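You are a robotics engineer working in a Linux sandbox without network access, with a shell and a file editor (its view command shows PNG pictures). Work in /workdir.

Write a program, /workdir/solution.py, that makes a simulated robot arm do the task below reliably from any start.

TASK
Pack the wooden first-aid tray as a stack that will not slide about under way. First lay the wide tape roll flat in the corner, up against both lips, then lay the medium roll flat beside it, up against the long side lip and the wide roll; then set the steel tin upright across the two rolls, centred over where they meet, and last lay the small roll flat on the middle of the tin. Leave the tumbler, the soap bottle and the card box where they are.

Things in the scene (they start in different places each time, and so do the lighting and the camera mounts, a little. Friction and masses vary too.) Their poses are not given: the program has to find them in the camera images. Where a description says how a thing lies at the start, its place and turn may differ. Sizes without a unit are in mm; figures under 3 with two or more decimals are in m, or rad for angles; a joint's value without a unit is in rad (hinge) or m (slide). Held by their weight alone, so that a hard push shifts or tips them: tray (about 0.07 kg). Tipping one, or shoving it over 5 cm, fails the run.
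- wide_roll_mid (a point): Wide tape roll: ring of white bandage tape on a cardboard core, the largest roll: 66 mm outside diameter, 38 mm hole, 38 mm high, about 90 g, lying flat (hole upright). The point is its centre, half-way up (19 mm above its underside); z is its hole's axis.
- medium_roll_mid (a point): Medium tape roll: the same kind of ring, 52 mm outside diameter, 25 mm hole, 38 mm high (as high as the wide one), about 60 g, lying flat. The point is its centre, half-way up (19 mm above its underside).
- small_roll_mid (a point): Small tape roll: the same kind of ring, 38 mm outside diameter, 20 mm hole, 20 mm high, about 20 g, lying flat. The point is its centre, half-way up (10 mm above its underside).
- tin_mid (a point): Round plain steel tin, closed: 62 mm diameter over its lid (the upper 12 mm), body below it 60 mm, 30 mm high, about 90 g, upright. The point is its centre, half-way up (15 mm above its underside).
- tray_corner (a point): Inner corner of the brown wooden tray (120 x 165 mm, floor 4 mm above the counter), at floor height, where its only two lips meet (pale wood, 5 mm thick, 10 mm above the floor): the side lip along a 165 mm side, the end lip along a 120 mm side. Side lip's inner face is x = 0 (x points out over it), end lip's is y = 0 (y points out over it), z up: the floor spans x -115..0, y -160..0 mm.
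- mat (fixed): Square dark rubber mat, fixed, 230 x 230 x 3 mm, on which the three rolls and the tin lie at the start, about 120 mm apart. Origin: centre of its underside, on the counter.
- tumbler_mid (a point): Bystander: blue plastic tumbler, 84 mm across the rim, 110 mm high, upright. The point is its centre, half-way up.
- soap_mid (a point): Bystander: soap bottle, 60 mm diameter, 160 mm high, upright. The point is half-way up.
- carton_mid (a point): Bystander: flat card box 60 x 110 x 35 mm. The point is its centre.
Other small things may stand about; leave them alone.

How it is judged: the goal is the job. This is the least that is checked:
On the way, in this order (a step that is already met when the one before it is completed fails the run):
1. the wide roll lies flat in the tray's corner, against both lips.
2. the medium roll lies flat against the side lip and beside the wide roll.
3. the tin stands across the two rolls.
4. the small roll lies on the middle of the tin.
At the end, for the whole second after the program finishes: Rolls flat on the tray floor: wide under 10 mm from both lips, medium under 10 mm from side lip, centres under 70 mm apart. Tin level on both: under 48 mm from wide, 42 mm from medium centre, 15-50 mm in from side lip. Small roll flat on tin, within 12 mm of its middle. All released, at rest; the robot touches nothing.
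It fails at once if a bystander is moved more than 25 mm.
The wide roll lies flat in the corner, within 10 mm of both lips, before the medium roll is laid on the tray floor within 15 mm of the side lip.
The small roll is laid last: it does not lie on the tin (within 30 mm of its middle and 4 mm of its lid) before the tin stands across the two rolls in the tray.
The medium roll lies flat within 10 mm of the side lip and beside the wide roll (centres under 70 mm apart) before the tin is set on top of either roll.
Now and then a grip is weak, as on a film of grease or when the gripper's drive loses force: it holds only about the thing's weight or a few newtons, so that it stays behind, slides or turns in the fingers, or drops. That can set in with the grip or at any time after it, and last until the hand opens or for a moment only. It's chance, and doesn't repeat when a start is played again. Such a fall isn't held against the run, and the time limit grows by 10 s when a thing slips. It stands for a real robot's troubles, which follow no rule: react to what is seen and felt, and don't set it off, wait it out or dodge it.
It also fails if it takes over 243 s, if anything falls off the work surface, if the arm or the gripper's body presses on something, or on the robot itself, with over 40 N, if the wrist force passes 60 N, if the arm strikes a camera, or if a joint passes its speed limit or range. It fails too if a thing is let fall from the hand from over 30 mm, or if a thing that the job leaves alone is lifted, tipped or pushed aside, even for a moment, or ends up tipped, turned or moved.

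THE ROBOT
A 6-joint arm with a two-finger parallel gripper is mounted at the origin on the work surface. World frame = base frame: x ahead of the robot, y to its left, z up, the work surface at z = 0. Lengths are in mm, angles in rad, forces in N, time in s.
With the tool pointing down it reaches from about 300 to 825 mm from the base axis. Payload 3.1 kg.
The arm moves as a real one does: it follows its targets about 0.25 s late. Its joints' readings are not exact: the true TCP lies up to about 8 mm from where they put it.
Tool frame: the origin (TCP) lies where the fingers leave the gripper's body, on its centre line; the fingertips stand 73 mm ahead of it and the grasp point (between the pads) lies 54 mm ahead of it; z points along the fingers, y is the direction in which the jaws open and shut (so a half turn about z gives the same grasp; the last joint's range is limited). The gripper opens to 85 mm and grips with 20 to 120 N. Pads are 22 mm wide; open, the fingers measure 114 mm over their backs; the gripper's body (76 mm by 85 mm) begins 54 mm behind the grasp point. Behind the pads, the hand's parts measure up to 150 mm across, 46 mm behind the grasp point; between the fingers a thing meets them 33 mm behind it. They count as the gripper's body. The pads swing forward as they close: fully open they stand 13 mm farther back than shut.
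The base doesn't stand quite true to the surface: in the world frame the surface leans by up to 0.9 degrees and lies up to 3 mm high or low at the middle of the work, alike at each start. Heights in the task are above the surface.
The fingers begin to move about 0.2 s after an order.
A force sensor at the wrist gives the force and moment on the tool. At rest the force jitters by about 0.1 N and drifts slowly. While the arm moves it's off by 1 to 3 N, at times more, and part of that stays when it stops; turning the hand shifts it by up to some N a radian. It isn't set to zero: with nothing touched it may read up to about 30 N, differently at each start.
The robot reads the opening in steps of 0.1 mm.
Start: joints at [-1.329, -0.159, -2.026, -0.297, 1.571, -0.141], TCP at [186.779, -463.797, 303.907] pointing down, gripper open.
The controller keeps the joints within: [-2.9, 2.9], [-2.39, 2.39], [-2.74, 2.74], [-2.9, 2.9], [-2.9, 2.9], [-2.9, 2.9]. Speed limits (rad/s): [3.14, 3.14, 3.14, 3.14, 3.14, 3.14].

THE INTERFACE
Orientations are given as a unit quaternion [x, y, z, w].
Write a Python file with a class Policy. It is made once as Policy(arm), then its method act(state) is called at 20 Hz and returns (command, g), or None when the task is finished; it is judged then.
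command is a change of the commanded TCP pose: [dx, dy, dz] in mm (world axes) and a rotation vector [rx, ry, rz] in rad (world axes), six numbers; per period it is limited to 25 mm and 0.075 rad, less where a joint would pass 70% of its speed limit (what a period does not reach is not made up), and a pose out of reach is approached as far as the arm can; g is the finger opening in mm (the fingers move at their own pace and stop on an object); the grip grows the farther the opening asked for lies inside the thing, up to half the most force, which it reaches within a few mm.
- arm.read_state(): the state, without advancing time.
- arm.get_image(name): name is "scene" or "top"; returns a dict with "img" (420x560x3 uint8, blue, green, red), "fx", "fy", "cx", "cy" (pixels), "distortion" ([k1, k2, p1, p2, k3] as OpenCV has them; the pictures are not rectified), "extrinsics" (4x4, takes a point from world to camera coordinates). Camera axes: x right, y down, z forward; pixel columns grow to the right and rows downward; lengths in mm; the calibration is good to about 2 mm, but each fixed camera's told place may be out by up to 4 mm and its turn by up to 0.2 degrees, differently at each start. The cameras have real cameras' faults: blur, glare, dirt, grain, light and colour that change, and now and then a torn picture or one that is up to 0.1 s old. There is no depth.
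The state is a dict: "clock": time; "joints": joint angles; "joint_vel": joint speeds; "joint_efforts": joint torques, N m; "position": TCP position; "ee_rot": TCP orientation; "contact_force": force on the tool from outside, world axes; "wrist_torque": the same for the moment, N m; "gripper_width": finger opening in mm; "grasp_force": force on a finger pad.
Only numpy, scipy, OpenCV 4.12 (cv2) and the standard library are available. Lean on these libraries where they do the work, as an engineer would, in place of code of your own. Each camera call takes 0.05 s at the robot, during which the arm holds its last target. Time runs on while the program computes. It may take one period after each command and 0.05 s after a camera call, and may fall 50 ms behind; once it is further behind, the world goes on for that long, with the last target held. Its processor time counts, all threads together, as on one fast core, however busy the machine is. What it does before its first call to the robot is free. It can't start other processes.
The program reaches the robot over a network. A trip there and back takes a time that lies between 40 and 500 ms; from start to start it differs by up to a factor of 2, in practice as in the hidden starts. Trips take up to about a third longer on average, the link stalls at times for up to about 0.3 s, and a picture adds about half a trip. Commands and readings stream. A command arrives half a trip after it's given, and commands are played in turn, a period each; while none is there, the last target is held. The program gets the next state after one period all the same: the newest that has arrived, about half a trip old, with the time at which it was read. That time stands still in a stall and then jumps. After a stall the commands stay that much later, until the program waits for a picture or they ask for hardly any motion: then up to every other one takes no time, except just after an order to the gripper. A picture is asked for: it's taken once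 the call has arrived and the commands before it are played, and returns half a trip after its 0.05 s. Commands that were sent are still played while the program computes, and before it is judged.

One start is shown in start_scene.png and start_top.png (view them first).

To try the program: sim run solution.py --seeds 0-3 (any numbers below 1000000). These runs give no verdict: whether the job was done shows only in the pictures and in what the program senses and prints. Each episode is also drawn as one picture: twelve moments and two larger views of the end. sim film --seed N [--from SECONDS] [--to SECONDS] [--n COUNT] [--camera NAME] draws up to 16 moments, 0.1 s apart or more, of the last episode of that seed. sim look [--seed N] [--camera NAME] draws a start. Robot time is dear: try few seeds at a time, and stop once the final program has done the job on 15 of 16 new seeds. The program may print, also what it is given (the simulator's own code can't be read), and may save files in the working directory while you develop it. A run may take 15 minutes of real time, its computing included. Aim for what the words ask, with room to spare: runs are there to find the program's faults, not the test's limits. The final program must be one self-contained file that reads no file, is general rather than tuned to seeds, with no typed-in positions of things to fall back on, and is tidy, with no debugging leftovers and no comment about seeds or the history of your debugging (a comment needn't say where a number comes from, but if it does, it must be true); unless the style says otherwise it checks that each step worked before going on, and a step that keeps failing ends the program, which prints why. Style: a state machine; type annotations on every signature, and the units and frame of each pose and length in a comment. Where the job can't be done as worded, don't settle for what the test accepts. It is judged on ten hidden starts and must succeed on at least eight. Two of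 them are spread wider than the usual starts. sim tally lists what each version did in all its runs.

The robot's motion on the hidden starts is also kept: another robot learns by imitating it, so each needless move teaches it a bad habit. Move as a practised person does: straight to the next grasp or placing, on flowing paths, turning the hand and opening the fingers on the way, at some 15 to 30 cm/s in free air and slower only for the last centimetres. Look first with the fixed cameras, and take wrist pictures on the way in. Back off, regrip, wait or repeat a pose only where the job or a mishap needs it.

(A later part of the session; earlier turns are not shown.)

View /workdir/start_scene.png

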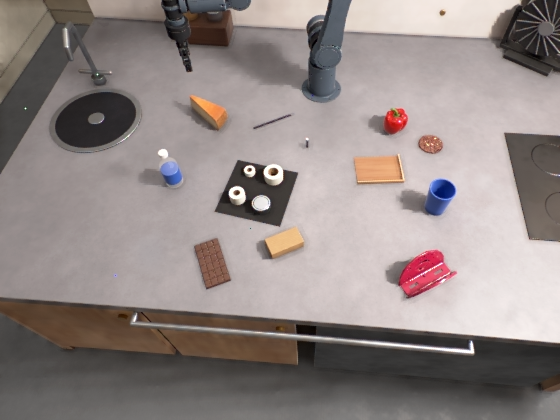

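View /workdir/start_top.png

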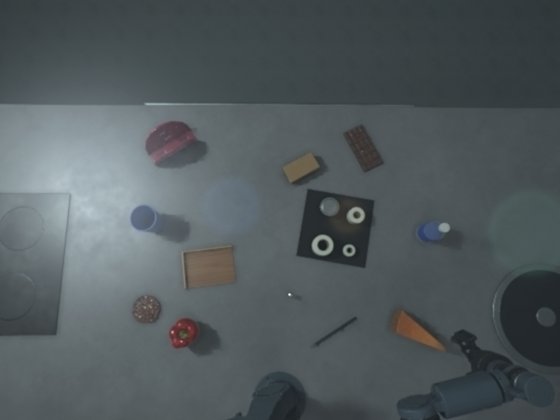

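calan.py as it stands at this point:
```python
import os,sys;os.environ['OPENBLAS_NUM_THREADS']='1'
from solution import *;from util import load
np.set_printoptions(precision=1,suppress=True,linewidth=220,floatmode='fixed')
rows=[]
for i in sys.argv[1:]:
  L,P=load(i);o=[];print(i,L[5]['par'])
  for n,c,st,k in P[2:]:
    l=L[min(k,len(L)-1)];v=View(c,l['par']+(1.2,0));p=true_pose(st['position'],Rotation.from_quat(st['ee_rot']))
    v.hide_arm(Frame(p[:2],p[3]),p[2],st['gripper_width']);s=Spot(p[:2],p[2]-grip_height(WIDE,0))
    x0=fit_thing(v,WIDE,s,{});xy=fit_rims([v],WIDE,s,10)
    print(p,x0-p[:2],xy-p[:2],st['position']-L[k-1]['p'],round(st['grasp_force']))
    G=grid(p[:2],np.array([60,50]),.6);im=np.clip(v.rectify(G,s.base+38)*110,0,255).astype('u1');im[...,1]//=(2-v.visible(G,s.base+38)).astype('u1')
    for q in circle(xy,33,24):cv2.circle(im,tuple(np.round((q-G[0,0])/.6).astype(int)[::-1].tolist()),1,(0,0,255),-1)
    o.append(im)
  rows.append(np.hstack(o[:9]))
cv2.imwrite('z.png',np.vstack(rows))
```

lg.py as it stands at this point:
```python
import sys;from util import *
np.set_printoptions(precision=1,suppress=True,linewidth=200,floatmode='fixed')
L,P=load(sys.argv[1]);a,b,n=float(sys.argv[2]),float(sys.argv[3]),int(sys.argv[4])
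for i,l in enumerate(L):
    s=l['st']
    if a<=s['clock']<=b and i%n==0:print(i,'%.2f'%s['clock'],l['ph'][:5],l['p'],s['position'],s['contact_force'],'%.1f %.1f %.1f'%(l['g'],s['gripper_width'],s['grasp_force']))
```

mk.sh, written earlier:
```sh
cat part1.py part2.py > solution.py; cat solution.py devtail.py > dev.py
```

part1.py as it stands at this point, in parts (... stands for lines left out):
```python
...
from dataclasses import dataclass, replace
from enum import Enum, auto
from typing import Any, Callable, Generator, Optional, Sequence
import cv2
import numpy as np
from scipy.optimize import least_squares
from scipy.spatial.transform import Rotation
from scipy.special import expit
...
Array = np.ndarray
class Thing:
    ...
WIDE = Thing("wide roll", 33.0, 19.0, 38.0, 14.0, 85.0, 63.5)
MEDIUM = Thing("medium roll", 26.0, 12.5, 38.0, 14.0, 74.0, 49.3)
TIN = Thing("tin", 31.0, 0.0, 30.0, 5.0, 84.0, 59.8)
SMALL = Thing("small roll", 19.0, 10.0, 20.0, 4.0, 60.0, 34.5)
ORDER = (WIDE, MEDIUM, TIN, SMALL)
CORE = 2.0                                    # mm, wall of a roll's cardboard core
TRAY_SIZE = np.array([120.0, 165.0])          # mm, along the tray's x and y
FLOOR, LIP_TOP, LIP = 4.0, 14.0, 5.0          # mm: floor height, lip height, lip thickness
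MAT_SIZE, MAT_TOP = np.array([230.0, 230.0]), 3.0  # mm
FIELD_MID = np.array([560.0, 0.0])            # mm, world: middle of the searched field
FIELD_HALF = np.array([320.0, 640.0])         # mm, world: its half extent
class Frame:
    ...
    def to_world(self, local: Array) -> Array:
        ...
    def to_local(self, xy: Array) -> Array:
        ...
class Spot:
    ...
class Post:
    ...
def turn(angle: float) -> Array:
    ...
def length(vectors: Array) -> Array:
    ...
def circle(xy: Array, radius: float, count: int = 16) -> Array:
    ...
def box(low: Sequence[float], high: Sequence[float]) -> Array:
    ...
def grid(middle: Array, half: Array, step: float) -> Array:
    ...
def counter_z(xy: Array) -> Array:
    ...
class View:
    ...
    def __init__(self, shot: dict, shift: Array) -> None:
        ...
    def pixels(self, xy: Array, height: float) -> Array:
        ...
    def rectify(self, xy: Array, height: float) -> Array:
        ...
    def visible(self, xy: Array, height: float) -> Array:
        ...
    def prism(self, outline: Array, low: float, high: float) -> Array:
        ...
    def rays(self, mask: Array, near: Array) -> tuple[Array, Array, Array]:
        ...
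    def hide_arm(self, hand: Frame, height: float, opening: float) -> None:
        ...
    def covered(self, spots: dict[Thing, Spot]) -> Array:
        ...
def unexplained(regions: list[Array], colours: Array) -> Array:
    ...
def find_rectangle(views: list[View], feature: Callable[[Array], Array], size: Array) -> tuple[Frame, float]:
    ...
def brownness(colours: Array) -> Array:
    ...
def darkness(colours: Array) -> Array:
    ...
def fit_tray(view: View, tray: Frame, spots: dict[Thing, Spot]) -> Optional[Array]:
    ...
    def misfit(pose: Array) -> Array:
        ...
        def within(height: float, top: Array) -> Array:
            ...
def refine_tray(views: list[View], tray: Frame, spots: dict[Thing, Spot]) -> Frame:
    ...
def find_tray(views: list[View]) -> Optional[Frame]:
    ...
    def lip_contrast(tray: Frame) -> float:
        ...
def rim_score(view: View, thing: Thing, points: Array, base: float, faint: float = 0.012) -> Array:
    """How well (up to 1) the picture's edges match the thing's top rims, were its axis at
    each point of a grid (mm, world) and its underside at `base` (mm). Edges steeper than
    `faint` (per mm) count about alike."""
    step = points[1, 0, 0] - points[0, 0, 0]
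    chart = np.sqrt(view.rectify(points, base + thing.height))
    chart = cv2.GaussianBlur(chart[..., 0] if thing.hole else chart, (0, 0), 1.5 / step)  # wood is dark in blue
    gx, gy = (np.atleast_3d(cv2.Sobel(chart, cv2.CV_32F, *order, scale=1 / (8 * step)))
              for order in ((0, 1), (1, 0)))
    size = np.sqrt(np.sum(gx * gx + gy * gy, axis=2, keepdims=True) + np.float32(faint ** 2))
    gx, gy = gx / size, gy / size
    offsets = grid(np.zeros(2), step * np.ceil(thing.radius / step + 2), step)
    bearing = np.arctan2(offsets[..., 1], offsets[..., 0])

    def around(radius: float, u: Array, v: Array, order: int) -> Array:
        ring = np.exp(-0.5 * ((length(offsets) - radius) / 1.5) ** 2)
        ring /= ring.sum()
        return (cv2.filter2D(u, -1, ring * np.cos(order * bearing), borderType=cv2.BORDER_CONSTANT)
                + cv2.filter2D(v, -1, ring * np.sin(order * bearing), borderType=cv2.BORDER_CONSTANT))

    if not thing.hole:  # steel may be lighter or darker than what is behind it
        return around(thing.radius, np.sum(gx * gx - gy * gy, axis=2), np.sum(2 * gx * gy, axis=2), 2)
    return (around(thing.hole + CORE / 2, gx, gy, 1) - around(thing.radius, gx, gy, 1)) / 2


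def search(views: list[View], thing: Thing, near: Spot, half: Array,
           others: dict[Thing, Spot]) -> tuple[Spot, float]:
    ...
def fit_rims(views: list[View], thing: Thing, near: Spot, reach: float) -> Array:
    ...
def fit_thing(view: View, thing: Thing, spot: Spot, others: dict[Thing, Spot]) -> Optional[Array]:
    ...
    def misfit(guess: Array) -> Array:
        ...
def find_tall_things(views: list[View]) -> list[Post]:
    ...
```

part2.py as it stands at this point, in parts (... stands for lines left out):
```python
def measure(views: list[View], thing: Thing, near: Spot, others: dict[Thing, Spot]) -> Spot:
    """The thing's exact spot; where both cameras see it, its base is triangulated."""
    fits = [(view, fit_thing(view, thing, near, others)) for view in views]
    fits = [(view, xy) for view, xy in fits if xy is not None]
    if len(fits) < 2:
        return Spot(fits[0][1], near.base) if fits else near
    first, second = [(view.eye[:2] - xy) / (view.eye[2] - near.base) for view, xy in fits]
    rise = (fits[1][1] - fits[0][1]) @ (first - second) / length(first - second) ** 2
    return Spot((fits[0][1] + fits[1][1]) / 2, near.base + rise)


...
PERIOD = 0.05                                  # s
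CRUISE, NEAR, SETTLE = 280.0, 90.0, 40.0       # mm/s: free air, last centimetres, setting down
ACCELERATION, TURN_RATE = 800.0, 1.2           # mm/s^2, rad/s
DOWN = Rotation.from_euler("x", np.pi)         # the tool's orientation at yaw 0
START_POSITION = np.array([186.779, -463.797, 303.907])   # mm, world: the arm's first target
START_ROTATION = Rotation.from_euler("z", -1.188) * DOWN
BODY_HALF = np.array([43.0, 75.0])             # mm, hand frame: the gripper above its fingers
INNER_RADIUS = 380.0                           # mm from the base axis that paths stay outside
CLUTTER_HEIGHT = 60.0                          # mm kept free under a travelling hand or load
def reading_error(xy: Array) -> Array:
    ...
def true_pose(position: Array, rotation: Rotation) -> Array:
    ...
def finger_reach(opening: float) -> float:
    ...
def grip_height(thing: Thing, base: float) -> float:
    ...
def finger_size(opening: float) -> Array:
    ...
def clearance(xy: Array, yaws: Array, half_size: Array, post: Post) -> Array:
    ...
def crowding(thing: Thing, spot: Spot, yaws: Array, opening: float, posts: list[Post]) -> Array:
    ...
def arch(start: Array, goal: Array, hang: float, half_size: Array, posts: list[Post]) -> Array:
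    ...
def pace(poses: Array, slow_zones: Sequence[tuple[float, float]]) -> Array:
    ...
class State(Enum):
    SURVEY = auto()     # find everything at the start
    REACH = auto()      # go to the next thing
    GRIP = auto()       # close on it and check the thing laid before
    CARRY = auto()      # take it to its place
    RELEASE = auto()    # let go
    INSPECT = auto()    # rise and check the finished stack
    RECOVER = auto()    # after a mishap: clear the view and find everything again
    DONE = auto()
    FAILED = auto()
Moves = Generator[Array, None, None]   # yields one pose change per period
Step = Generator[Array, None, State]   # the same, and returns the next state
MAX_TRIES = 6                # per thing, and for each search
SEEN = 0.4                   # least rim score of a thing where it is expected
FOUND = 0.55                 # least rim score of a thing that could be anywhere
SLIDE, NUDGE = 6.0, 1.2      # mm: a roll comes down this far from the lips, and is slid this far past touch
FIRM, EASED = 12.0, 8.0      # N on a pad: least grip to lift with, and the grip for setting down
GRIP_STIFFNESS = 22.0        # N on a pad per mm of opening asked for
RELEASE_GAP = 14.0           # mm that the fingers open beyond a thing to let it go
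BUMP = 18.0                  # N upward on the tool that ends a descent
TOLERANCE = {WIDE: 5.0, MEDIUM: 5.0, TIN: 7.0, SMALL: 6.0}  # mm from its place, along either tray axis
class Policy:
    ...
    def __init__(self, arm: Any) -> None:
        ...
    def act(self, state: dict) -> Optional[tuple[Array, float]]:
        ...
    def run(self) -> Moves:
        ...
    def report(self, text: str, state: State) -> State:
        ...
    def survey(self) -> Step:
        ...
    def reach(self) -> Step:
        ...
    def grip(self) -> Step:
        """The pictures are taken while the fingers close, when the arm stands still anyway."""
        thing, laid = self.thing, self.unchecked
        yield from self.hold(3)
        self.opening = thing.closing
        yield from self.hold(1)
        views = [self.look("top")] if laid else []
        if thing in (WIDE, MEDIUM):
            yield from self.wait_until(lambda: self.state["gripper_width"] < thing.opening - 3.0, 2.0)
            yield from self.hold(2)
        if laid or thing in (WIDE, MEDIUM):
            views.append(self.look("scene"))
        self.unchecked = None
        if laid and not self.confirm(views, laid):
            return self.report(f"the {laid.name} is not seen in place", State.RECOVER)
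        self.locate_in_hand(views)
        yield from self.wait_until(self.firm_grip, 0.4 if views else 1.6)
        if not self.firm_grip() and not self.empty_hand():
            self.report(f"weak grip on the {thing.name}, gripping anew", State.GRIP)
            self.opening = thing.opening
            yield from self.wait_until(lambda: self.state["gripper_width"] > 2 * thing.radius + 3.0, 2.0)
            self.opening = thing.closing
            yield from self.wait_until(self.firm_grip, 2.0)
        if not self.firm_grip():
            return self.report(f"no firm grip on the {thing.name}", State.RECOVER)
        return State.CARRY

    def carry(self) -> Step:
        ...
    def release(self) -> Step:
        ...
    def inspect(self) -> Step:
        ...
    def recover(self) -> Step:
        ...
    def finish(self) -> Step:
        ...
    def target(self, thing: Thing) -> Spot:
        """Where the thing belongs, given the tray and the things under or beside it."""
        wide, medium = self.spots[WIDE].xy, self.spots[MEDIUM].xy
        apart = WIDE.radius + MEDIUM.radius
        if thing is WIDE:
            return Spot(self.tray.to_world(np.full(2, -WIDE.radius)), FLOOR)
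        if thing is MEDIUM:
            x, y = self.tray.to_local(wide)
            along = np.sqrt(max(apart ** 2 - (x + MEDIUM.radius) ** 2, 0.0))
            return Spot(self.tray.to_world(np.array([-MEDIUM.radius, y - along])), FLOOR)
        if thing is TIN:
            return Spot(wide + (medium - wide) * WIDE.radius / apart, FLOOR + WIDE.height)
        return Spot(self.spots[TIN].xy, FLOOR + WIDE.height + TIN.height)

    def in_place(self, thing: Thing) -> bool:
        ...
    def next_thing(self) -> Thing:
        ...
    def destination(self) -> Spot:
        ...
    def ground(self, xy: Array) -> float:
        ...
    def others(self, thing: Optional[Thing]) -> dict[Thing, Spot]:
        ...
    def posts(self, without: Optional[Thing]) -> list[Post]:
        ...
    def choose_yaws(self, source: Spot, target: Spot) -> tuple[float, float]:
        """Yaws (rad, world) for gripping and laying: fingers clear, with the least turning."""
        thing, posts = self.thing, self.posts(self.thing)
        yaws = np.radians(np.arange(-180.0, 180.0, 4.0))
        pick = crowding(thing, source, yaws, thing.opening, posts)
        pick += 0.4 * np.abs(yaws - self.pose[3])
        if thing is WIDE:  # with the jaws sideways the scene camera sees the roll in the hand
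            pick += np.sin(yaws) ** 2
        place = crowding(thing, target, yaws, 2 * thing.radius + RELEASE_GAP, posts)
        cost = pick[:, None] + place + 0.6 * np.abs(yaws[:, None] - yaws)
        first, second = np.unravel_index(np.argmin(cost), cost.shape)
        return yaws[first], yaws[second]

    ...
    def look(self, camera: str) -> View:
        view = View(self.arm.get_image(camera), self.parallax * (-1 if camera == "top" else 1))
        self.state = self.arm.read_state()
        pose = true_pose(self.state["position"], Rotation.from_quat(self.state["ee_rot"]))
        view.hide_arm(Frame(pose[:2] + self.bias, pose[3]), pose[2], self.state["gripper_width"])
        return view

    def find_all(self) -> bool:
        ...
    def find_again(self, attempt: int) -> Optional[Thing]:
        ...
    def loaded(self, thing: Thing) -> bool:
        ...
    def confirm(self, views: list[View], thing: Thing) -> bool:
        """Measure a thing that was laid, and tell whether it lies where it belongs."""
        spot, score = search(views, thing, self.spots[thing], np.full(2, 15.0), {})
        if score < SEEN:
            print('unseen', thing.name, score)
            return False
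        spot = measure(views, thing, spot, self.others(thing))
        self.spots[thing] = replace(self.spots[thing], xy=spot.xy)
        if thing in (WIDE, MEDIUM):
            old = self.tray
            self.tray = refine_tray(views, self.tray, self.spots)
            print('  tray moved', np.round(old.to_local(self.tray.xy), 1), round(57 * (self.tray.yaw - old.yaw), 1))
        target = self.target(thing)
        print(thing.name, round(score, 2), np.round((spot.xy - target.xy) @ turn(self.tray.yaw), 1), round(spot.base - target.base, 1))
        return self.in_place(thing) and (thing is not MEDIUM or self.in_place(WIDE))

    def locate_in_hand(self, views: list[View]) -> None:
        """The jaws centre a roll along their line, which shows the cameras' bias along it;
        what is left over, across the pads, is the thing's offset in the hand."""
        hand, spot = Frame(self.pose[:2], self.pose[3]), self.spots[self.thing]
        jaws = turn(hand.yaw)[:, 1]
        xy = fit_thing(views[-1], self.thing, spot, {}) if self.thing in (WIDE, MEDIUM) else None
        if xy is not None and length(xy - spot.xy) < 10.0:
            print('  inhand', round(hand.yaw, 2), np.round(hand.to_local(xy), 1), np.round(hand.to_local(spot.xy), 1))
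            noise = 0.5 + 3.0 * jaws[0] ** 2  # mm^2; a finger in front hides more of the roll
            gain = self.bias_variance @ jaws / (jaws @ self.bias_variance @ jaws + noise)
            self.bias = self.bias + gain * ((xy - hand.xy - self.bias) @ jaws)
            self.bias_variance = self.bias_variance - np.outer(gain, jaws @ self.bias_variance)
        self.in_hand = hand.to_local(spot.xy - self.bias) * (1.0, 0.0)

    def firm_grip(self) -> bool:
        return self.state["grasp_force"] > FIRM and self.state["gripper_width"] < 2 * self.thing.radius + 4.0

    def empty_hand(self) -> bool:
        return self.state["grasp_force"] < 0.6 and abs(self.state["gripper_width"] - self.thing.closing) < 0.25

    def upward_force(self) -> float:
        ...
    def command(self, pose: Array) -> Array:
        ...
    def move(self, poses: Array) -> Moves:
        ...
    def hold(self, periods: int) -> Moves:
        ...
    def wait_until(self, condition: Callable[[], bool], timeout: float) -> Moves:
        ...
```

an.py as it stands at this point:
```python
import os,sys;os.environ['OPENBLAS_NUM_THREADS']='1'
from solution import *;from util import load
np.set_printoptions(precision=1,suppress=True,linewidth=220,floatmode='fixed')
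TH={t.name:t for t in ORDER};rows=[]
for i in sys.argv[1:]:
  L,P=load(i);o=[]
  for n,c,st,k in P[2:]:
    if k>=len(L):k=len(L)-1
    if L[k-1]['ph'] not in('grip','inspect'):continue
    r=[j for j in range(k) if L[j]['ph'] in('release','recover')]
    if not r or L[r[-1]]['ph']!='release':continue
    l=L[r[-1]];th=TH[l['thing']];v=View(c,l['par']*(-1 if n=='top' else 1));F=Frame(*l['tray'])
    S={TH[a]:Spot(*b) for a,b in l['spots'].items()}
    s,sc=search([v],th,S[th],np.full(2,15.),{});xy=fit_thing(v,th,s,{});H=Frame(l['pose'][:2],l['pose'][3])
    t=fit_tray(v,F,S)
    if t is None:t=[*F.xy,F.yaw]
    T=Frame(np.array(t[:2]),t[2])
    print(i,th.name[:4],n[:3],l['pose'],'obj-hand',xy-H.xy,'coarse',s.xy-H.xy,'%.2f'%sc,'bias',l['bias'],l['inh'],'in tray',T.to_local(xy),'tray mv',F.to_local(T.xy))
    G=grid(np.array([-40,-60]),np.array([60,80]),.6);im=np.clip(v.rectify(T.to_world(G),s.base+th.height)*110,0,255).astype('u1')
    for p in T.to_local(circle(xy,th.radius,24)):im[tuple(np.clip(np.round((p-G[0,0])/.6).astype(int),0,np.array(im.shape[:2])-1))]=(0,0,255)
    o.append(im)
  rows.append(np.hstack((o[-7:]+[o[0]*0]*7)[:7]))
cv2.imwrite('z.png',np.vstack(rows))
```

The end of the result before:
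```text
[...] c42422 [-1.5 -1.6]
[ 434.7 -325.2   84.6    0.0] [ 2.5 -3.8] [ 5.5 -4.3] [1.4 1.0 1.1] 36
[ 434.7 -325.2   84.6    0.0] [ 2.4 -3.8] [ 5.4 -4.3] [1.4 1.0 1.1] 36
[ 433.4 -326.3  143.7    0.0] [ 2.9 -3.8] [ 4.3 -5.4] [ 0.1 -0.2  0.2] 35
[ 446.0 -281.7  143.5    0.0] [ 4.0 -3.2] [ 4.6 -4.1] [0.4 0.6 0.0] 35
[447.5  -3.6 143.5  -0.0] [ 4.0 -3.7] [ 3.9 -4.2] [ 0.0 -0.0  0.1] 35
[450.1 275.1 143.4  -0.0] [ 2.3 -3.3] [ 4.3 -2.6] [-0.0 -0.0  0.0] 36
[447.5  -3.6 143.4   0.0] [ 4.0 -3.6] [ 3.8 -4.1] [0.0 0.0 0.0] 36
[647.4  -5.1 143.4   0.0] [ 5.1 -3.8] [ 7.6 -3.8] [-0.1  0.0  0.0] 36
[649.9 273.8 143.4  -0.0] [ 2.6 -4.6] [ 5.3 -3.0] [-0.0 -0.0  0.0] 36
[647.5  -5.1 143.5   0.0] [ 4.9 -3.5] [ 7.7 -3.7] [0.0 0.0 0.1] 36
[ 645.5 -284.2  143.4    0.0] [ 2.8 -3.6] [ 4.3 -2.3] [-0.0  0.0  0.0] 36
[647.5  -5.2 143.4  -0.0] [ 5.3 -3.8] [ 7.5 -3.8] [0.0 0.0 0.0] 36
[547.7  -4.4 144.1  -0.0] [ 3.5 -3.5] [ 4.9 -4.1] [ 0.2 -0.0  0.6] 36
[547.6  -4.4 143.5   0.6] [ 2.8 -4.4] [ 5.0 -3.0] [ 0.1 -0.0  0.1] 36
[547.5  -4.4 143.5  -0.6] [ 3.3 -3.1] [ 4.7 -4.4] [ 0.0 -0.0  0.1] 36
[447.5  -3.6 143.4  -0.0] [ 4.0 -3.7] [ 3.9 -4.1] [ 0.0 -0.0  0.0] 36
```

```bash
cd /workdir; python3 - <<'E'
s=open('part1.py').read()
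s=s.replace("""    return (around(thing.hole + CORE / 2, gx, gy, 1) - around(thing.radius, gx, gy, 1)) / 2""","""    clear = view.visible(points, base + thing.height)  # the hand's outline could pass for the outer rim
    return (around(thing.hole + CORE / 2, gx, gy, 1)
            - around(thing.radius, gx[..., 0] * clear, gy[..., 0] * clear, 1)) / 2""")
open('part1.py','w').write(s)
s=open('part2.py').read()
s=s.replace("""xy = fit_thing(views[-1], self.thing, spot, {}) if self.thing in (WIDE, MEDIUM) else None""","""xy = fit_rims(views[-1:], WIDE, spot, 12.0) if self.thing is WIDE and abs(jaws[0]) < 0.65 else None""")
s=s.replace("""        if thing in (WIDE, MEDIUM):
            yield from self.wait_until(""","""        if thing is WIDE:
            yield from self.wait_until(""").replace("if laid or thing in (WIDE, MEDIUM):","if laid or thing is WIDE:")
s=s.replace('''triangulated."""
''','''triangulated."""
    if near.base > LIP_TOP:
        return Spot(fit_rims(views, thing, near, 7.0), near.base)
''')
s=s.replace("hand, spot = Frame(self.pose[:2], self.pose[3]), self.spots[self.thing]","pose, spot = self.read_pose(), self.spots[self.thing]\n        hand = Frame(pose[:2], pose[3])")
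s=s.replace('pose = true_pose(self.state["position"], Rotation.from_quat(self.state["ee_rot"]))','pose = self.read_pose()')
s=s.replace('''    def firm_grip''','''    def read_pose(self) -> Array:
        """The hand's [x, y, height, yaw] (mm, rad, world) by the newest reading."""
        return true_pose(self.state["position"], Rotation.from_quat(self.state["ee_rot"]))

    def firm_grip''')
open('part2.py','w').write(s)
E
sh mk.sh; python3 calan.py c94371 c25457 c42422 | cut -d']' -f1,3 | paste - - -; sim run dev.py --seeds 1-4 | grep -v drawn
```

```text
c94371 [-5.1  1.5	[ 599.9 -167.6   84.6   -0.5] [3.0 2.9	[ 599.9 -167.6   84.6   -0.5] [2.9 3.0
[ 599.2 -169.2  144.0   -0.5] [3.0 1.8	[ 445.7 -282.2  143.5    0.0] [4.4 0.9	[447.5  -3.6 143.5  -0.0] [5.1 0.9
[450.1 275.1 143.4  -0.0] [4.5 1.7	[447.5  -3.5 143.5   0.0] [5.3 1.2	[647.5  -5.1 143.4   0.0] [4.8 1.1
[649.9 273.8 143.4  -0.0] [2.8 0.3	[647.5  -5.1 143.5   0.0] [4.8 1.2	[ 645.4 -284.2  143.4    0.0] [2.4 3.9
[647.5  -5.2 143.5  -0.0] [4.7 1.0	[547.5  -4.4 143.5  -0.0] [4.5 1.4	[547.5  -4.4 143.5   0.6] [ 2.1 -1.4
[547.6  -4.4 143.6  -0.6] [3.3 2.8	[447.5  -3.6 143.5  -0.0] [5.2 1.0	c25457 [ 2.5 -0.9
[510.7 120.0  85.3  -0.1] [3.3 1.5	[510.7 120.0  85.3  -0.1] [3.3 1.5	[510.6 118.2 143.8  -0.1] [2.9 0.8
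[ 445.6 -282.2  143.4    0.0] [3.2 0.1	[447.5  -3.6 143.5  -0.0] [2.2 0.4	[450.1 275.0 143.4  -0.0] [2.7 2.0
[447.5  -3.5 143.5   0.0] [2.2 0.6	[647.4  -5.2 143.4   0.0] [4.5 1.0	[649.9 273.8 143.4  -0.0] [3.9 1.5
[647.5  -5.1 143.5   0.0] [4.3 1.0	[ 644.8 -285.7  143.5   -0.0] [3.4 1.7	[647.5  -5.2 143.5  -0.0] [4.3 0.9
[547.7  -4.4 144.2  -0.0] [2.8 0.7	[547.5  -4.4 143.5   0.6] [3.2 2.2	[547.6  -4.4 143.5  -0.6] [5.7 4.3
[447.5  -3.6 143.4  -0.0] [2.3 0.5	c42422 [-1.5 -1.6	[ 434.7 -325.2   84.6    0.0] [ 5.2 -4.2
[ 434.7 -325.2   84.6    0.0] [ 5.1 -4.2	[ 433.4 -326.3  143.7    0.0] [ 4.3 -5.1	[ 446.0 -281.7  143.5    0.0] [ 4.4 -4.4
[447.5  -3.6 143.5  -0.0] [ 3.5 -4.0	[450.1 275.1 143.4  -0.0] [ 4.6 -3.1	[447.5  -3.6 143.4   0.0] [ 3.5 -3.9
[647.4  -5.1 143.4   0.0] [ 6.0 -3.4	[649.9 273.8 143.4  -0.0] [ 4.2 -3.3	[647.5  -5.1 143.5   0.0] [ 5.9 -3.2
[ 645.5 -284.2  143.4    0.0] [ 4.0 -2.6	[647.5  -5.2 143.4  -0.0] [ 6.0 -3.4	[547.7  -4.4 144.1  -0.0] [ 3.8 -4.0
[547.6  -4.4 143.5   0.6] [ 5.3 -2.0	[547.5  -4.4 143.5  -0.6] [ 4.2 -3.9	[447.5  -3.6 143.4  -0.0] [ 3.6 -3.9
seed 1: ran (32.28 s, 0.47 s of it while the program computed)
  peaks (forces smoothed over 0.04 s; joint_speed as a share of its limit): {'wrist_N': 11.82, 'joint_speed': 0.34}
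  printed:
    ID 94371
      inhand -0.49 [-0.9  3.3] [-1.   1.5]
      tray moved [1.7 2.7] 0.5
    wide roll 0.87 [ 0.3 -2.5] -0.5
      tray moved [ 2.1 -0.7] 0.2
    medium roll 0.87 [ 0.4 -0.2] -0.3
    tin 0.55 [ 1.1 -1.2] 0.0
    small roll 0.69 [1.5 1. ] 0.0
    30.8 s, DONE: the tray is packed
seed 2: ran (38.71 s, 0.47 s of it while the program computed)
  peaks (forces smoothed over 0.04 s; joint_speed as a share of its limit): {'wrist_N': 13.14, 'joint_speed': 0.31}
  printed:
    ID 25457
      inhand -0.07 [1.5 1.3] [-1.   0.6]
      tray moved [2.3 1.8] 0.4
    wide roll 0.92 [-0.3 -2.6] -1.4
      tray moved [ 1.9 -0.6] -0.3
    medium roll 0.91 [-0.6 -1.8] -2.2
    tin 0.55 [ 0.1 -2.7] 0.0
    small roll 0.84 [ 1.2 -2. ] 0.0
    37.2 s, DONE: the tray is packed
seed 3: ran (38.33 s, 0.43 s of it while the program computed)
  peaks (forces smoothed over 0.04 s; joint_speed as a share of its limit): {'wrist_N': 9.1, 'joint_speed': 0.21}
  printed:
    ID 42422
      inhand -0.07 [ 0.3 -4. ] [-1.5 -1. ]
      tray moved [3.5 2.6] -0.6
    wide roll 0.86 [-0.2 -0.1] -0.6
      tray moved [2.  3.3] 1.6
    medium roll 0.84 [-0.2  1.5] -0.8
    tin 0.53 [ 4.4 -0. ] 0.0
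    small roll 0.75 [4.1 0.7] 0.0
    36.8 s, DONE: the tray is packed
seed 4: ran (37.95 s, 0.41 s of it while the program computed)
  peaks (forces smoothed over 0.04 s; joint_speed as a share of its limit): {'wrist_N': 12.24, 'joint_speed': 0.47}
  printed:
    ID 37008
      inhand -0.35 [1.2 0.3] [ 0.4 -1. ]
      tray moved [1.  0.6] 0.2
    wide roll 0.91 [ 0.8 -2.7] -2.7
      tray moved [0.1 0.5] 0.2
    medium roll 0.88 [-1.5 -1.5] -3.2
    tin 0.59 [-2.4 -2.2] 0.0
    small roll 0.71 [-0.8 -2. ] 0.0
    36.4 s, DONE: the tray is packed
4 run
```

```bash
cd /workdir; sed -i 's/xy=fit_thing(v,th,s,{});/xy=measure([v],th,s,{}).xy;/' an.py; python3 an.py 94371 25457 42422 37008; python3 lg.py 42422 3 13 2
```

View /workdir/z.png

```text
94371 wide top [565.9 279.1  84.7  -0.5] obj-hand [1.9 2.8] coarse [1.9 3.5] 0.93 bias [1.4 2.6] [-1.0 -0.0] in tray [-33.8 -35.6] tray mv [2.7 3.4]
94371 wide sce [565.9 279.1  84.7  -0.5] obj-hand [2.3 2.1] coarse [1.9 1.0] 0.82 bias [1.4 2.6] [-1.0 -0.0] in tray [-32.4 -35.6] tray mv [1.6 2.3]
94371 medi top [599.9 229.8  87.9  -1.0] obj-hand [2.4 3.8] coarse [1.5 3.7] 0.90 bias [1.4 2.6] [-1.5 -0.0] in tray [-25.8 -92.6] tray mv [ 2.4 -1.0]
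94371 medi sce [599.9 229.8  87.9  -1.0] obj-hand [2.7 3.4] coarse [4.0 3.7] 0.85 bias [1.4 2.6] [-1.5 -0.0] in tray [-25.6 -93.8] tray mv [ 2.0 -0.3]
94371 tin top [586.1 251.6 114.8  -1.0] obj-hand [ 4.0 -4.2] coarse [ 2.6 -5.5] 0.40 bias [1.4 2.6] [-0.5 -0.0] in tray [-30.3 -74.7] tray mv [ 0.2 -0.6]
94371 tin sce [586.1 251.6 114.8  -1.0] obj-hand [2.6 2.0] coarse [2.6 2.0] 0.73 bias [1.4 2.6] [-0.5 -0.0] in tray [-28.6 -69.4] tray mv [-0.5  0.6]
94371 smal sce [588.3 250.3 148.1  -1.0] obj-hand [1.4 5.4] coarse [1.6 4.8] 0.69 bias [1.4 2.6] [-1.5  0.0] in tray [-26.9 -68.3] tray mv [-0.4  0.9]
25457 wide top [ 468.7 -271.5   84.7   -0.1] obj-hand [-1.4 -1.8] coarse [-3.0  0.2] 0.95 bias [0.1 1.3] [-1.0 -0.0] in tray [-33.6 -36.5] tray mv [2.1 2.1]
25457 wide sce [ 468.7 -271.5   84.7   -0.1] obj-hand [-0.3 -0.5] coarse [-0.5  0.2] 0.90 bias [0.1 1.3] [-1.0 -0.0] in tray [-33.0 -34.8] tray mv [2.4 1.5]
25457 medi top [ 453.2 -329.4   87.9    1.3] obj-hand [-2.4 -2.3] coarse [-2.7 -0.9] 0.93 bias [0.1 1.3] [-0.6  0.0] in tray [-27.5 -96.1] tray mv [ 2.5 -0.8]
25457 medi sce [ 453.2 -329.4   87.9    1.3] obj-hand [-0.7 -1.2] coarse [-0.2 -0.9] 0.90 bias [0.1 1.3] [-0.6  0.0] in tray [-25.7 -94.5] tray mv [ 1.4 -0.5]
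25457 tin top [ 458.9 -306.1  114.8    1.3] obj-hand [-3.5 -2.6] coarse [-6.1 -2.8] 0.42 bias [0.1 1.3] [-0.6  0.0] in tray [-32.1 -73.2] tray mv [ 0.2 -0.1]
25457 tin sce [ 458.9 -306.1  114.8    1.3] obj-hand [ 0.0 -1.7] coarse [-1.1 -2.8] 0.69 bias [0.1 1.3] [-0.6  0.0] in tray [-28.7 -70.9] tray mv [-0.8 -0.1]
25457 smal sce [ 458.2 -307.9  148.1    1.3] obj-hand [ 0.1 -2.2] coarse [ 0.7 -1.4] 0.84 bias [0.1 1.3] [-1.2 -0.0] in tray [-28.2 -73.3] tray mv [-0.9 -0.2]
42422 wide top [488.1 315.6  84.7  -0.1] obj-hand [-0.5 -0.7] coarse [-0.9 -0.5] 0.95 bias [-0.2 -3.8] [-1.5  0.0] in tray [-34.1 -33.0] tray mv [4.1 3.7]
42422 wide sce [488.1 315.6  84.7  -0.1] obj-hand [ 0.3 -2.9] coarse [ 1.6 -3.0] 0.78 bias [-0.2 -3.8] [-1.5  0.0] in tray [-32.4 -33.4] tray mv [3.1 1.8]
42422 medi top [500.6 260.6  87.9  -1.3] obj-hand [ 2.4 -1.0] coarse [ 2.6 -0.8] 0.91 bias [-0.2 -3.8] [-0.3 -0.0] in tray [-27.0 -91.8] tray mv [2.2 4.5]
42422 medi sce [500.6 260.6  87.9  -1.3] obj-hand [ 3.1 -3.5] coarse [ 2.6 -3.3] 0.76 bias [-0.2 -3.8] [-0.3 -0.0] in tray [-25.6 -92.4] tray mv [1.8 2.4]
42422 tin top [497.0 285.8 114.8  -1.3] obj-hand [-1.0 10.2] coarse [-1.4 10.9] 0.58 bias [-0.2 -3.8] [-0.7 -0.0] in tray [-29.7 -54.3] tray mv [-0.4  0.6]
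42422 tin sce [497.0 285.8 114.8  -1.3] obj-hand [ 5.0 -4.0] coarse [ 6.1 -4.1] 0.52 bias [-0.2 -3.8] [-0.7 -0.0] in tray [-24.7 -67.6] tray mv [-0.4 -0.9]
42422 smal sce [501.5 285.7 148.1  -1.3] obj-hand [ 3.4 -1.5] coarse [ 2.9 -1.5] 0.75 bias [-0.2 -3.8] [-1.3 -0.0] in tray [-21.6 -65.6] tray mv [-0.4 -0.9]
37008 wide top [572.9 -92.1  84.7  -0.3] obj-hand [-1.4 -2.6] coarse [-1.6 -0.9] 0.95 bias [0.1 0.3] [ 0.4 -0.0] in tray [-32.9 -37.6] tray mv [0.2 2.8]
37008 wide sce [572.9 -92.1  84.7  -0.3] obj-hand [ 0.9 -3.9] coarse [ 0.9 -3.4] 0.88 bias [0.1 0.3] [ 0.4 -0.0] in tray [-31.0 -33.9] tray mv [ 1.1 -1.2]
37008 medi top [ 556.1 -150.4   87.9   -1.8] obj-hand [-4.5 -0.7] coarse [-5.2 -2.0] 0.93 bias [0.1 0.3] [ 0.8 -0.0] in tray [-28.7 -97.2] tray mv [-0.1  2.0]
37008 medi sce [ 556.1 -150.4   87.9   -1.8] obj-hand [-1.7 -3.3] coarse [-2.7 -4.5] 0.84 bias [0.1 0.3] [ 0.8 -0.0] in tray [-25.7 -95.1] tray mv [ 0.1 -1.2]
37008 tin top [ 561.7 -127.2  114.8   -2.0] obj-hand [-13.0 -12.8] coarse [-11.1 -11.1] 0.67 bias [0.1 0.3] [ 0.4 -0.0] in tray [-36.1 -88.3] tray mv [0.1 1.6]
37008 tin sce [ 561.7 -127.2  114.8   -2.0] obj-hand [-1.2 -1.0] coarse [-3.6 -1.1] 0.57 bias [0.1 0.3] [ 0.4 -0.0] in tray [-31.2 -69.1] tray mv [ 0.6 -1.7]
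37008 smal sce [ 559.0 -127.5  148.1   -2.0] obj-hand [-2.0 -2.3] coarse [-1.9 -2.3] 0.71 bias [0.1 0.3] [1.2 0.0] in tray [-33.4 -72.6] tray mv [ 0.3 -1.2]
32 3.07 reach [ 439.5 -321.4  110.7] [ 319.4 -390.7  212.8] [ 0.6 -1.9  1.3] 85.0 85.0 0.0
34 3.16 reach [ 439.5 -321.4  101.8] [ 337.0 -380.9  200.6] [ 0.6  0.9 -0.7] 85.0 85.0 0.0
36 3.26 reach [ 439.5 -321.4   92.9] [ 356.3 -370.1  187.1] [3.1 0.0 0.5] 85.0 85.0 0.0
38 3.34 reach [ 439.5 -321.4   86.8] [ 371.7 -360.1  174.1] [ 1.6 -1.7 -0.4] 85.0 85.0 0.0
40 3.42 reach [ 439.5 -321.4   82.9] [ 386.3 -349.7  159.7] [0.3 1.0 0.4] 85.0 85.0 0.0
42 3.52 grip [ 439.5 -321.4   81.9] [ 403.3 -339.6  145.3] [ 1.7  1.0 -0.2] 85.0 85.0 0.0
44 3.67 grip [ 439.5 -321.4   81.9] [ 422.9 -327.3  127.3] [2.1 0.3 0.4] 85.0 85.0 0.0
46 3.77 grip [ 439.5 -321.4   81.9] [ 431.2 -321.2  118.3] [2.7 0.4 1.5] 63.5 85.0 0.0
48 3.87 grip [ 439.5 -321.4   81.9] [ 436.7 -317.3  109.0] [ 1.6  0.6 -0.3] 63.5 85.0 0.0
50 3.97 grip [ 439.5 -321.4   81.9] [ 438.7 -318.0  101.0] [ 2.1 -0.3  0.8] 63.5 85.0 0.0
52 4.07 grip [ 439.5 -321.4   81.9] [ 439.4 -319.0   93.7] [ 2.3 -0.6  0.1] 63.5 85.0 0.0
54 4.12 grip [ 439.5 -321.4   81.9] [ 439.6 -319.4   90.8] [ 2.4 -0.3  0.1] 63.5 85.0 0.0
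56 4.22 grip [ 439.5 -321.4   81.9] [ 439.7 -320.0   86.3] [ 2.9  0.0 -0.0] 63.5 85.0 0.0
58 4.37 grip [ 439.5 -321.4   81.9] [ 439.9 -320.6   83.4] [ 1.9 -0.3  0.2] 63.5 85.0 0.0
60 4.46 grip [ 439.5 -321.4   81.9] [ 440.0 -320.7   82.7] [1.7 0.0 0.3] 63.5 77.2 0.0
62 4.55 carry [ 439.5 -321.4   82.9] [ 440.8 -320.1   82.9] [-7.1  8.5 18.7] 63.5 65.1 38.4
64 5.42 carry [ 439.5 -321.4   90.8] [ 441.1 -320.4   83.3] [-0.6  2.8  6.2] 63.5 64.3 51.3
66 5.53 carry [ 439.5 -321.4  106.6] [ 441.1 -320.4   83.3] [-0.4  2.7  6.2] 63.5 64.3 51.3
68 5.62 carry [ 439.7 -318.8  120.1] [ 441.1 -320.4   83.3] [-0.5  2.7  6.1] 63.5 64.3 51.3
70 5.72 carry [ 440.6 -304.4  129.2] [ 441.1 -320.4   83.3] [-0.5  2.7  6.3] 63.5 64.3 51.3
72 5.89 carry [ 442.1 -280.3  135.5] [ 441.1 -320.5   83.3] [-0.5  2.8  6.2] 63.5 64.3 51.3
74 5.96 carry [ 443.8 -252.5  138.3] [ 441.1 -320.4   83.3] [-0.5  2.7  6.3] 63.5 64.3 51.3
76 6.06 carry [ 445.5 -224.6  138.4] [ 441.0 -320.4   83.3] [1.2 1.1 4.4] 63.5 64.3 51.2
78 6.19 carry [ 447.3 -196.8  138.2] [ 439.2 -320.1   88.7] [ 1.7 -0.4 -1.6] 63.5 64.3 51.4
80 6.29 carry [ 449.0 -168.9  138.1] [ 439.0 -321.3  101.0] [ 1.5  0.7 -0.9] 63.5 64.3 51.4
82 6.42 carry [ 450.8 -141.0  138.0] [ 437.7 -321.7  117.9] [ 3.2 -1.1 -1.1] 63.5 64.3 51.4
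84 6.50 carry [ 452.5 -113.1  137.8] [ 439.6 -311.2  126.6] [ 1.5  0.0 -0.0] 63.5 64.3 51.4
86 6.59 carry [454.2 -85.2 137.7] [ 441.7 -298.7  131.9] [2.5 0.3 0.8] 63.5 64.3 51.4
88 6.71 carry [456.0 -57.3 137.6] [ 441.5 -282.9  135.0] [ 1.5  0.8 -1.3] 63.5 64.3 51.4
90 6.81 carry [457.7 -29.4 137.4] [ 442.8 -262.7  137.1] [ 3.0  0.2 -1.0] 63.5 64.3 51.5
92 6.90 carry [459.5  -1.5 137.3] [ 444.9 -240.2  138.0] [ 2.4 -0.2 -2.1] 63.5 64.3 51.5
94 7.00 carry [461.2  26.4 137.1] [ 446.4 -214.1  137.8] [ 3.3 -0.2 -1.4] 63.5 64.3 51.4
96 7.07 carry [462.9  54.3 137.0] [ 447.6 -196.1  137.6] [ 2.6 -0.8 -0.4] 63.5 64.3 51.4
98 7.17 carry [464.7  82.2 136.9] [ 449.7 -168.8  137.9] [ 1.3 -0.5 -2.2] 63.5 64.3 51.4
100 7.27 carry [466.4 110.1 136.7] [ 451.7 -141.2  137.8] [ 2.2 -0.1 -2.0] 63.5 64.3 51.4
102 7.37 carry [468.2 138.0 136.6] [ 453.7 -113.5  137.7] [ 2.5 -0.2 -0.8] 63.5 64.3 51.4
104 7.43 carry [469.9 165.9 136.5] [455.0 -95.0 137.7] [ 2.7  0.1 -1.8] 63.5 64.3 51.4
106 7.53 carry [471.6 193.8 136.3] [457.0 -67.2 137.5] [ 4.5 -0.9 -1.4] 63.5 64.3 51.4
108 7.72 carry [473.4 221.7 136.2] [460.4 -16.3 137.4] [ 1.9 -1.6 -0.9] 63.5 64.3 51.4
110 7.82 carry [475.1 249.6 135.5] [460.6  11.8 137.2] [ 0.9 -2.0  0.6] 63.5 64.3 51.4
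112 7.92 carry [476.8 276.4 132.4] [461.5  39.5 136.5] [0.8 0.2 0.5] 63.5 64.3 51.4
114 8.01 carry [478.0 295.8 127.5] [463.5  64.8 136.8] [ 1.9 -0.4 -0.5] 63.5 64.3 51.4
116 8.11 carry [478.7 306.6 122.3] [465.7  92.4 137.2] [ 2.5 -0.6  0.6] 63.5 64.3 51.4
118 8.18 carry [479.0 311.7 115.3] [467.4 110.9 137.6] [ 2.2 -1.2 -1.3] 63.5 64.3 51.4
120 8.28 carry [479.0 311.7 110.2] [469.5 138.6 137.8] [0.5 1.3 0.0] 63.5 64.3 51.4
122 8.38 carry [479.0 311.7 106.3] [471.6 168.6 137.6] [ 1.0 -1.2  1.5] 65.5 64.3 51.4
124 8.48 carry [479.0 311.7 102.3] [473.6 196.4 137.5] [ 2.7 -0.6 -0.1] 65.5 64.3 51.4
126 8.62 carry [479.0 311.7  98.3] [476.2 233.1 136.4] [ 1.9 -0.1 -0.4] 65.5 64.3 51.4
128 8.72 carry [479.0 311.7  94.3] [477.5 258.7 133.9] [ 2.0 -0.1 -2.1] 65.5 64.3 51.4
130 8.80 carry [479.0 311.7  90.3] [477.0 277.6 130.6] [ 1.5  0.4 -0.8] 65.5 64.3 51.4
132 8.90 carry [479.7 312.5  86.6] [475.0 295.1 124.6] [ 1.7  0.5 -1.7] 65.5 64.3 51.5
134 9.00 carry [481.5 314.7  84.1] [476.3 303.7 119.0] [ 2.5  0.2 -1.0] 65.5 64.3 51.5
136 9.10 carry [484.0 317.6  83.1] [477.4 307.9 113.8] [ 3.0  0.4 -1.1] 65.5 64.3 51.5
138 9.20 carry [485.6 319.5  80.9] [478.1 310.0 109.0] [ 2.1  0.0 -0.7] 65.5 65.4 19.1
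140 9.32 relea [485.6 319.5  79.9] [478.6 310.9 104.0] [ 1.7 -0.8 -0.9] 65.5 65.6 18.7
142 9.42 relea [485.6 319.5  79.9] [478.8 311.3  99.9] [ 1.1  0.3 -0.7] 65.5 65.6 18.7
144 9.52 relea [485.6 319.5  79.9] [479.1 311.5  96.0] [ 2.0 -0.4 -0.5] 80.0 65.6 18.7
146 9.62 relea [485.6 319.5  79.9] [479.2 311.8  91.9] [ 1.7 -0.2 -0.5] 80.0 65.6 18.7
148 9.68 reach [485.6 319.5  83.9] [479.4 312.2  89.5] [ 1.5 -0.8 -0.7] 80.0 65.6 18.7
150 9.78 reach [485.6 319.5  95.7] [480.7 313.7  86.8] [ 1.7  0.0 -0.6] 80.0 65.6 18.7
152 9.91 reach [485.6 319.5 111.4] [483.1 316.6  84.2] [ 2.2 -0.4 -0.2] 80.0 65.6 18.7
154 10.01 reach [486.9 313.0 119.6] [484.3 318.0  82.2] [ 1.8 -0.2 -1.2] 80.0 65.6 18.7
156 10.06 reach [490.2 296.5 124.6] [484.7 318.4  81.5] [ 1.8  0.2 -1.0] 74.0 65.6 18.7
158 10.16 reach [495.1 272.1 128.1] [485.2 319.0  80.9] [ 1.6 -0.4 -0.2] 74.0 65.6 18.7
160 10.27 reach [500.5 245.3 129.5] [485.6 319.3  80.8] [ 2.0 -0.3 -0.0] 74.0 78.0 0.0
162 10.37 reach [505.9 218.6 129.6] [485.8 319.5  81.1] [2.0 0.4 0.4] 74.0 80.0 0.0
164 10.47 reach [511.3 191.9 129.6] [484.8 319.0  85.2] [ 1.1 -0.2 -1.5] 74.0 80.0 0.0
166 10.57 reach [516.7 165.4 129.7] [485.6 319.4  97.1] [ 2.1  0.2 -0.6] 74.0 80.0 0.0
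168 10.68 reach [522.0 138.9 129.8] [486.0 318.4 108.8] [ 0.3  1.3 -1.3] 74.0 80.0 0.0
170 10.78 reach [527.3 112.6 129.9] [490.3 310.0 120.1] [ 1.5  1.5 -0.9] 74.0 80.0 0.0
172 10.85 reach [532.7  86.2 130.0] [492.5 297.5 124.0] [ 2.9  1.9 -1.0] 74.0 74.4 0.0
174 10.95 reach [538.0  59.9 130.0] [496.8 276.5 127.6] [2.4 0.8 0.1] 74.0 74.0 0.0
176 11.08 reach [543.3  33.6 130.1] [503.6 244.2 130.2] [ 1.5  1.5 -1.6] 74.0 74.0 0.0
178 11.15 reach [548.6   7.3 130.2] [506.9 227.1 130.5] [ 2.2  0.0 -0.9] 74.0 74.0 0.0
180 11.17 reach [553.9 -19.1 130.3] [507.7 222.7 130.5] [ 1.5  0.6 -1.2] 74.0 74.0 0.0
182 11.27 reach [559.3 -45.5 130.3] [512.6 196.5 130.4] [ 1.1  0.4 -0.9] 74.0 74.0 0.0
184 11.48 reach [564.6 -72.0 130.4] [524.3 139.5 130.8] [ 0.5  0.8 -0.9] 74.0 74.0 0.0
186 11.56 reach [570.0 -98.5 130.5] [528.2 120.0 130.9] [1.3 0.9 1.0] 74.0 74.0 0.0
188 11.66 reach [ 575.4 -125.2  130.6] [533.2  94.5 131.0] [ 3.2 -0.8  0.5] 74.0 74.0 0.0
190 11.80 reach [ 580.8 -152.0  130.3] [538.5  58.0 131.0] [-0.0  0.8 -1.7] 74.0 74.0 0.0
192 11.91 reach [ 586.1 -178.2  128.0] [544.7  29.8 132.8] [ 3.7 -0.8  1.1] 74.0 74.0 0.0
194 12.01 reach [ 590.1 -197.9  124.0] [550.1   3.6 133.3] [ 3.2  0.1 -1.9] 74.0 74.0 0.0
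196 12.10 reach [ 592.4 -209.5  119.4] [555.0 -20.4 133.4] [ 1.7 -0.5  1.0] 74.0 74.0 0.0
198 12.20 reach [ 593.3 -213.9  112.3] [560.3 -46.7 133.5] [ 1.5 -0.6  0.9] 74.0 74.0 0.0
200 12.26 reach [ 593.3 -213.9  103.4] [563.5 -62.1 133.6] [1.4 1.0 1.9] 74.0 74.0 0.0
202 12.29 reach [ 593.3 -213.9   94.4] [565.1 -70.9 133.6] [1.2 0.4 2.0] 74.0 74.0 0.0
204 12.39 reach [ 593.3 -213.9   88.4] [568.8 -96.3 133.7] [1.9 1.9 0.4] 74.0 74.0 0.0
206 12.62 reach [ 593.3 -213.9   84.4] [ 579.0 -150.6  132.9] [3.1 0.2 0.4] 74.0 74.0 0.0
208 12.67 grip [ 593.3 -213.9   83.4] [ 581.3 -162.7  132.1] [2.6 0.9 1.1] 74.0 74.0 0.0
210 12.77 grip [ 593.3 -213.9   83.4] [ 584.8 -184.5  129.3] [ 2.4 -1.0 -0.5] 74.0 74.0 0.0
212 12.88 carry [ 593.3 -213.9   84.4] [ 588.1 -201.8  123.6] [ 3.4 -0.5  0.3] 49.3 74.0 0.0
```

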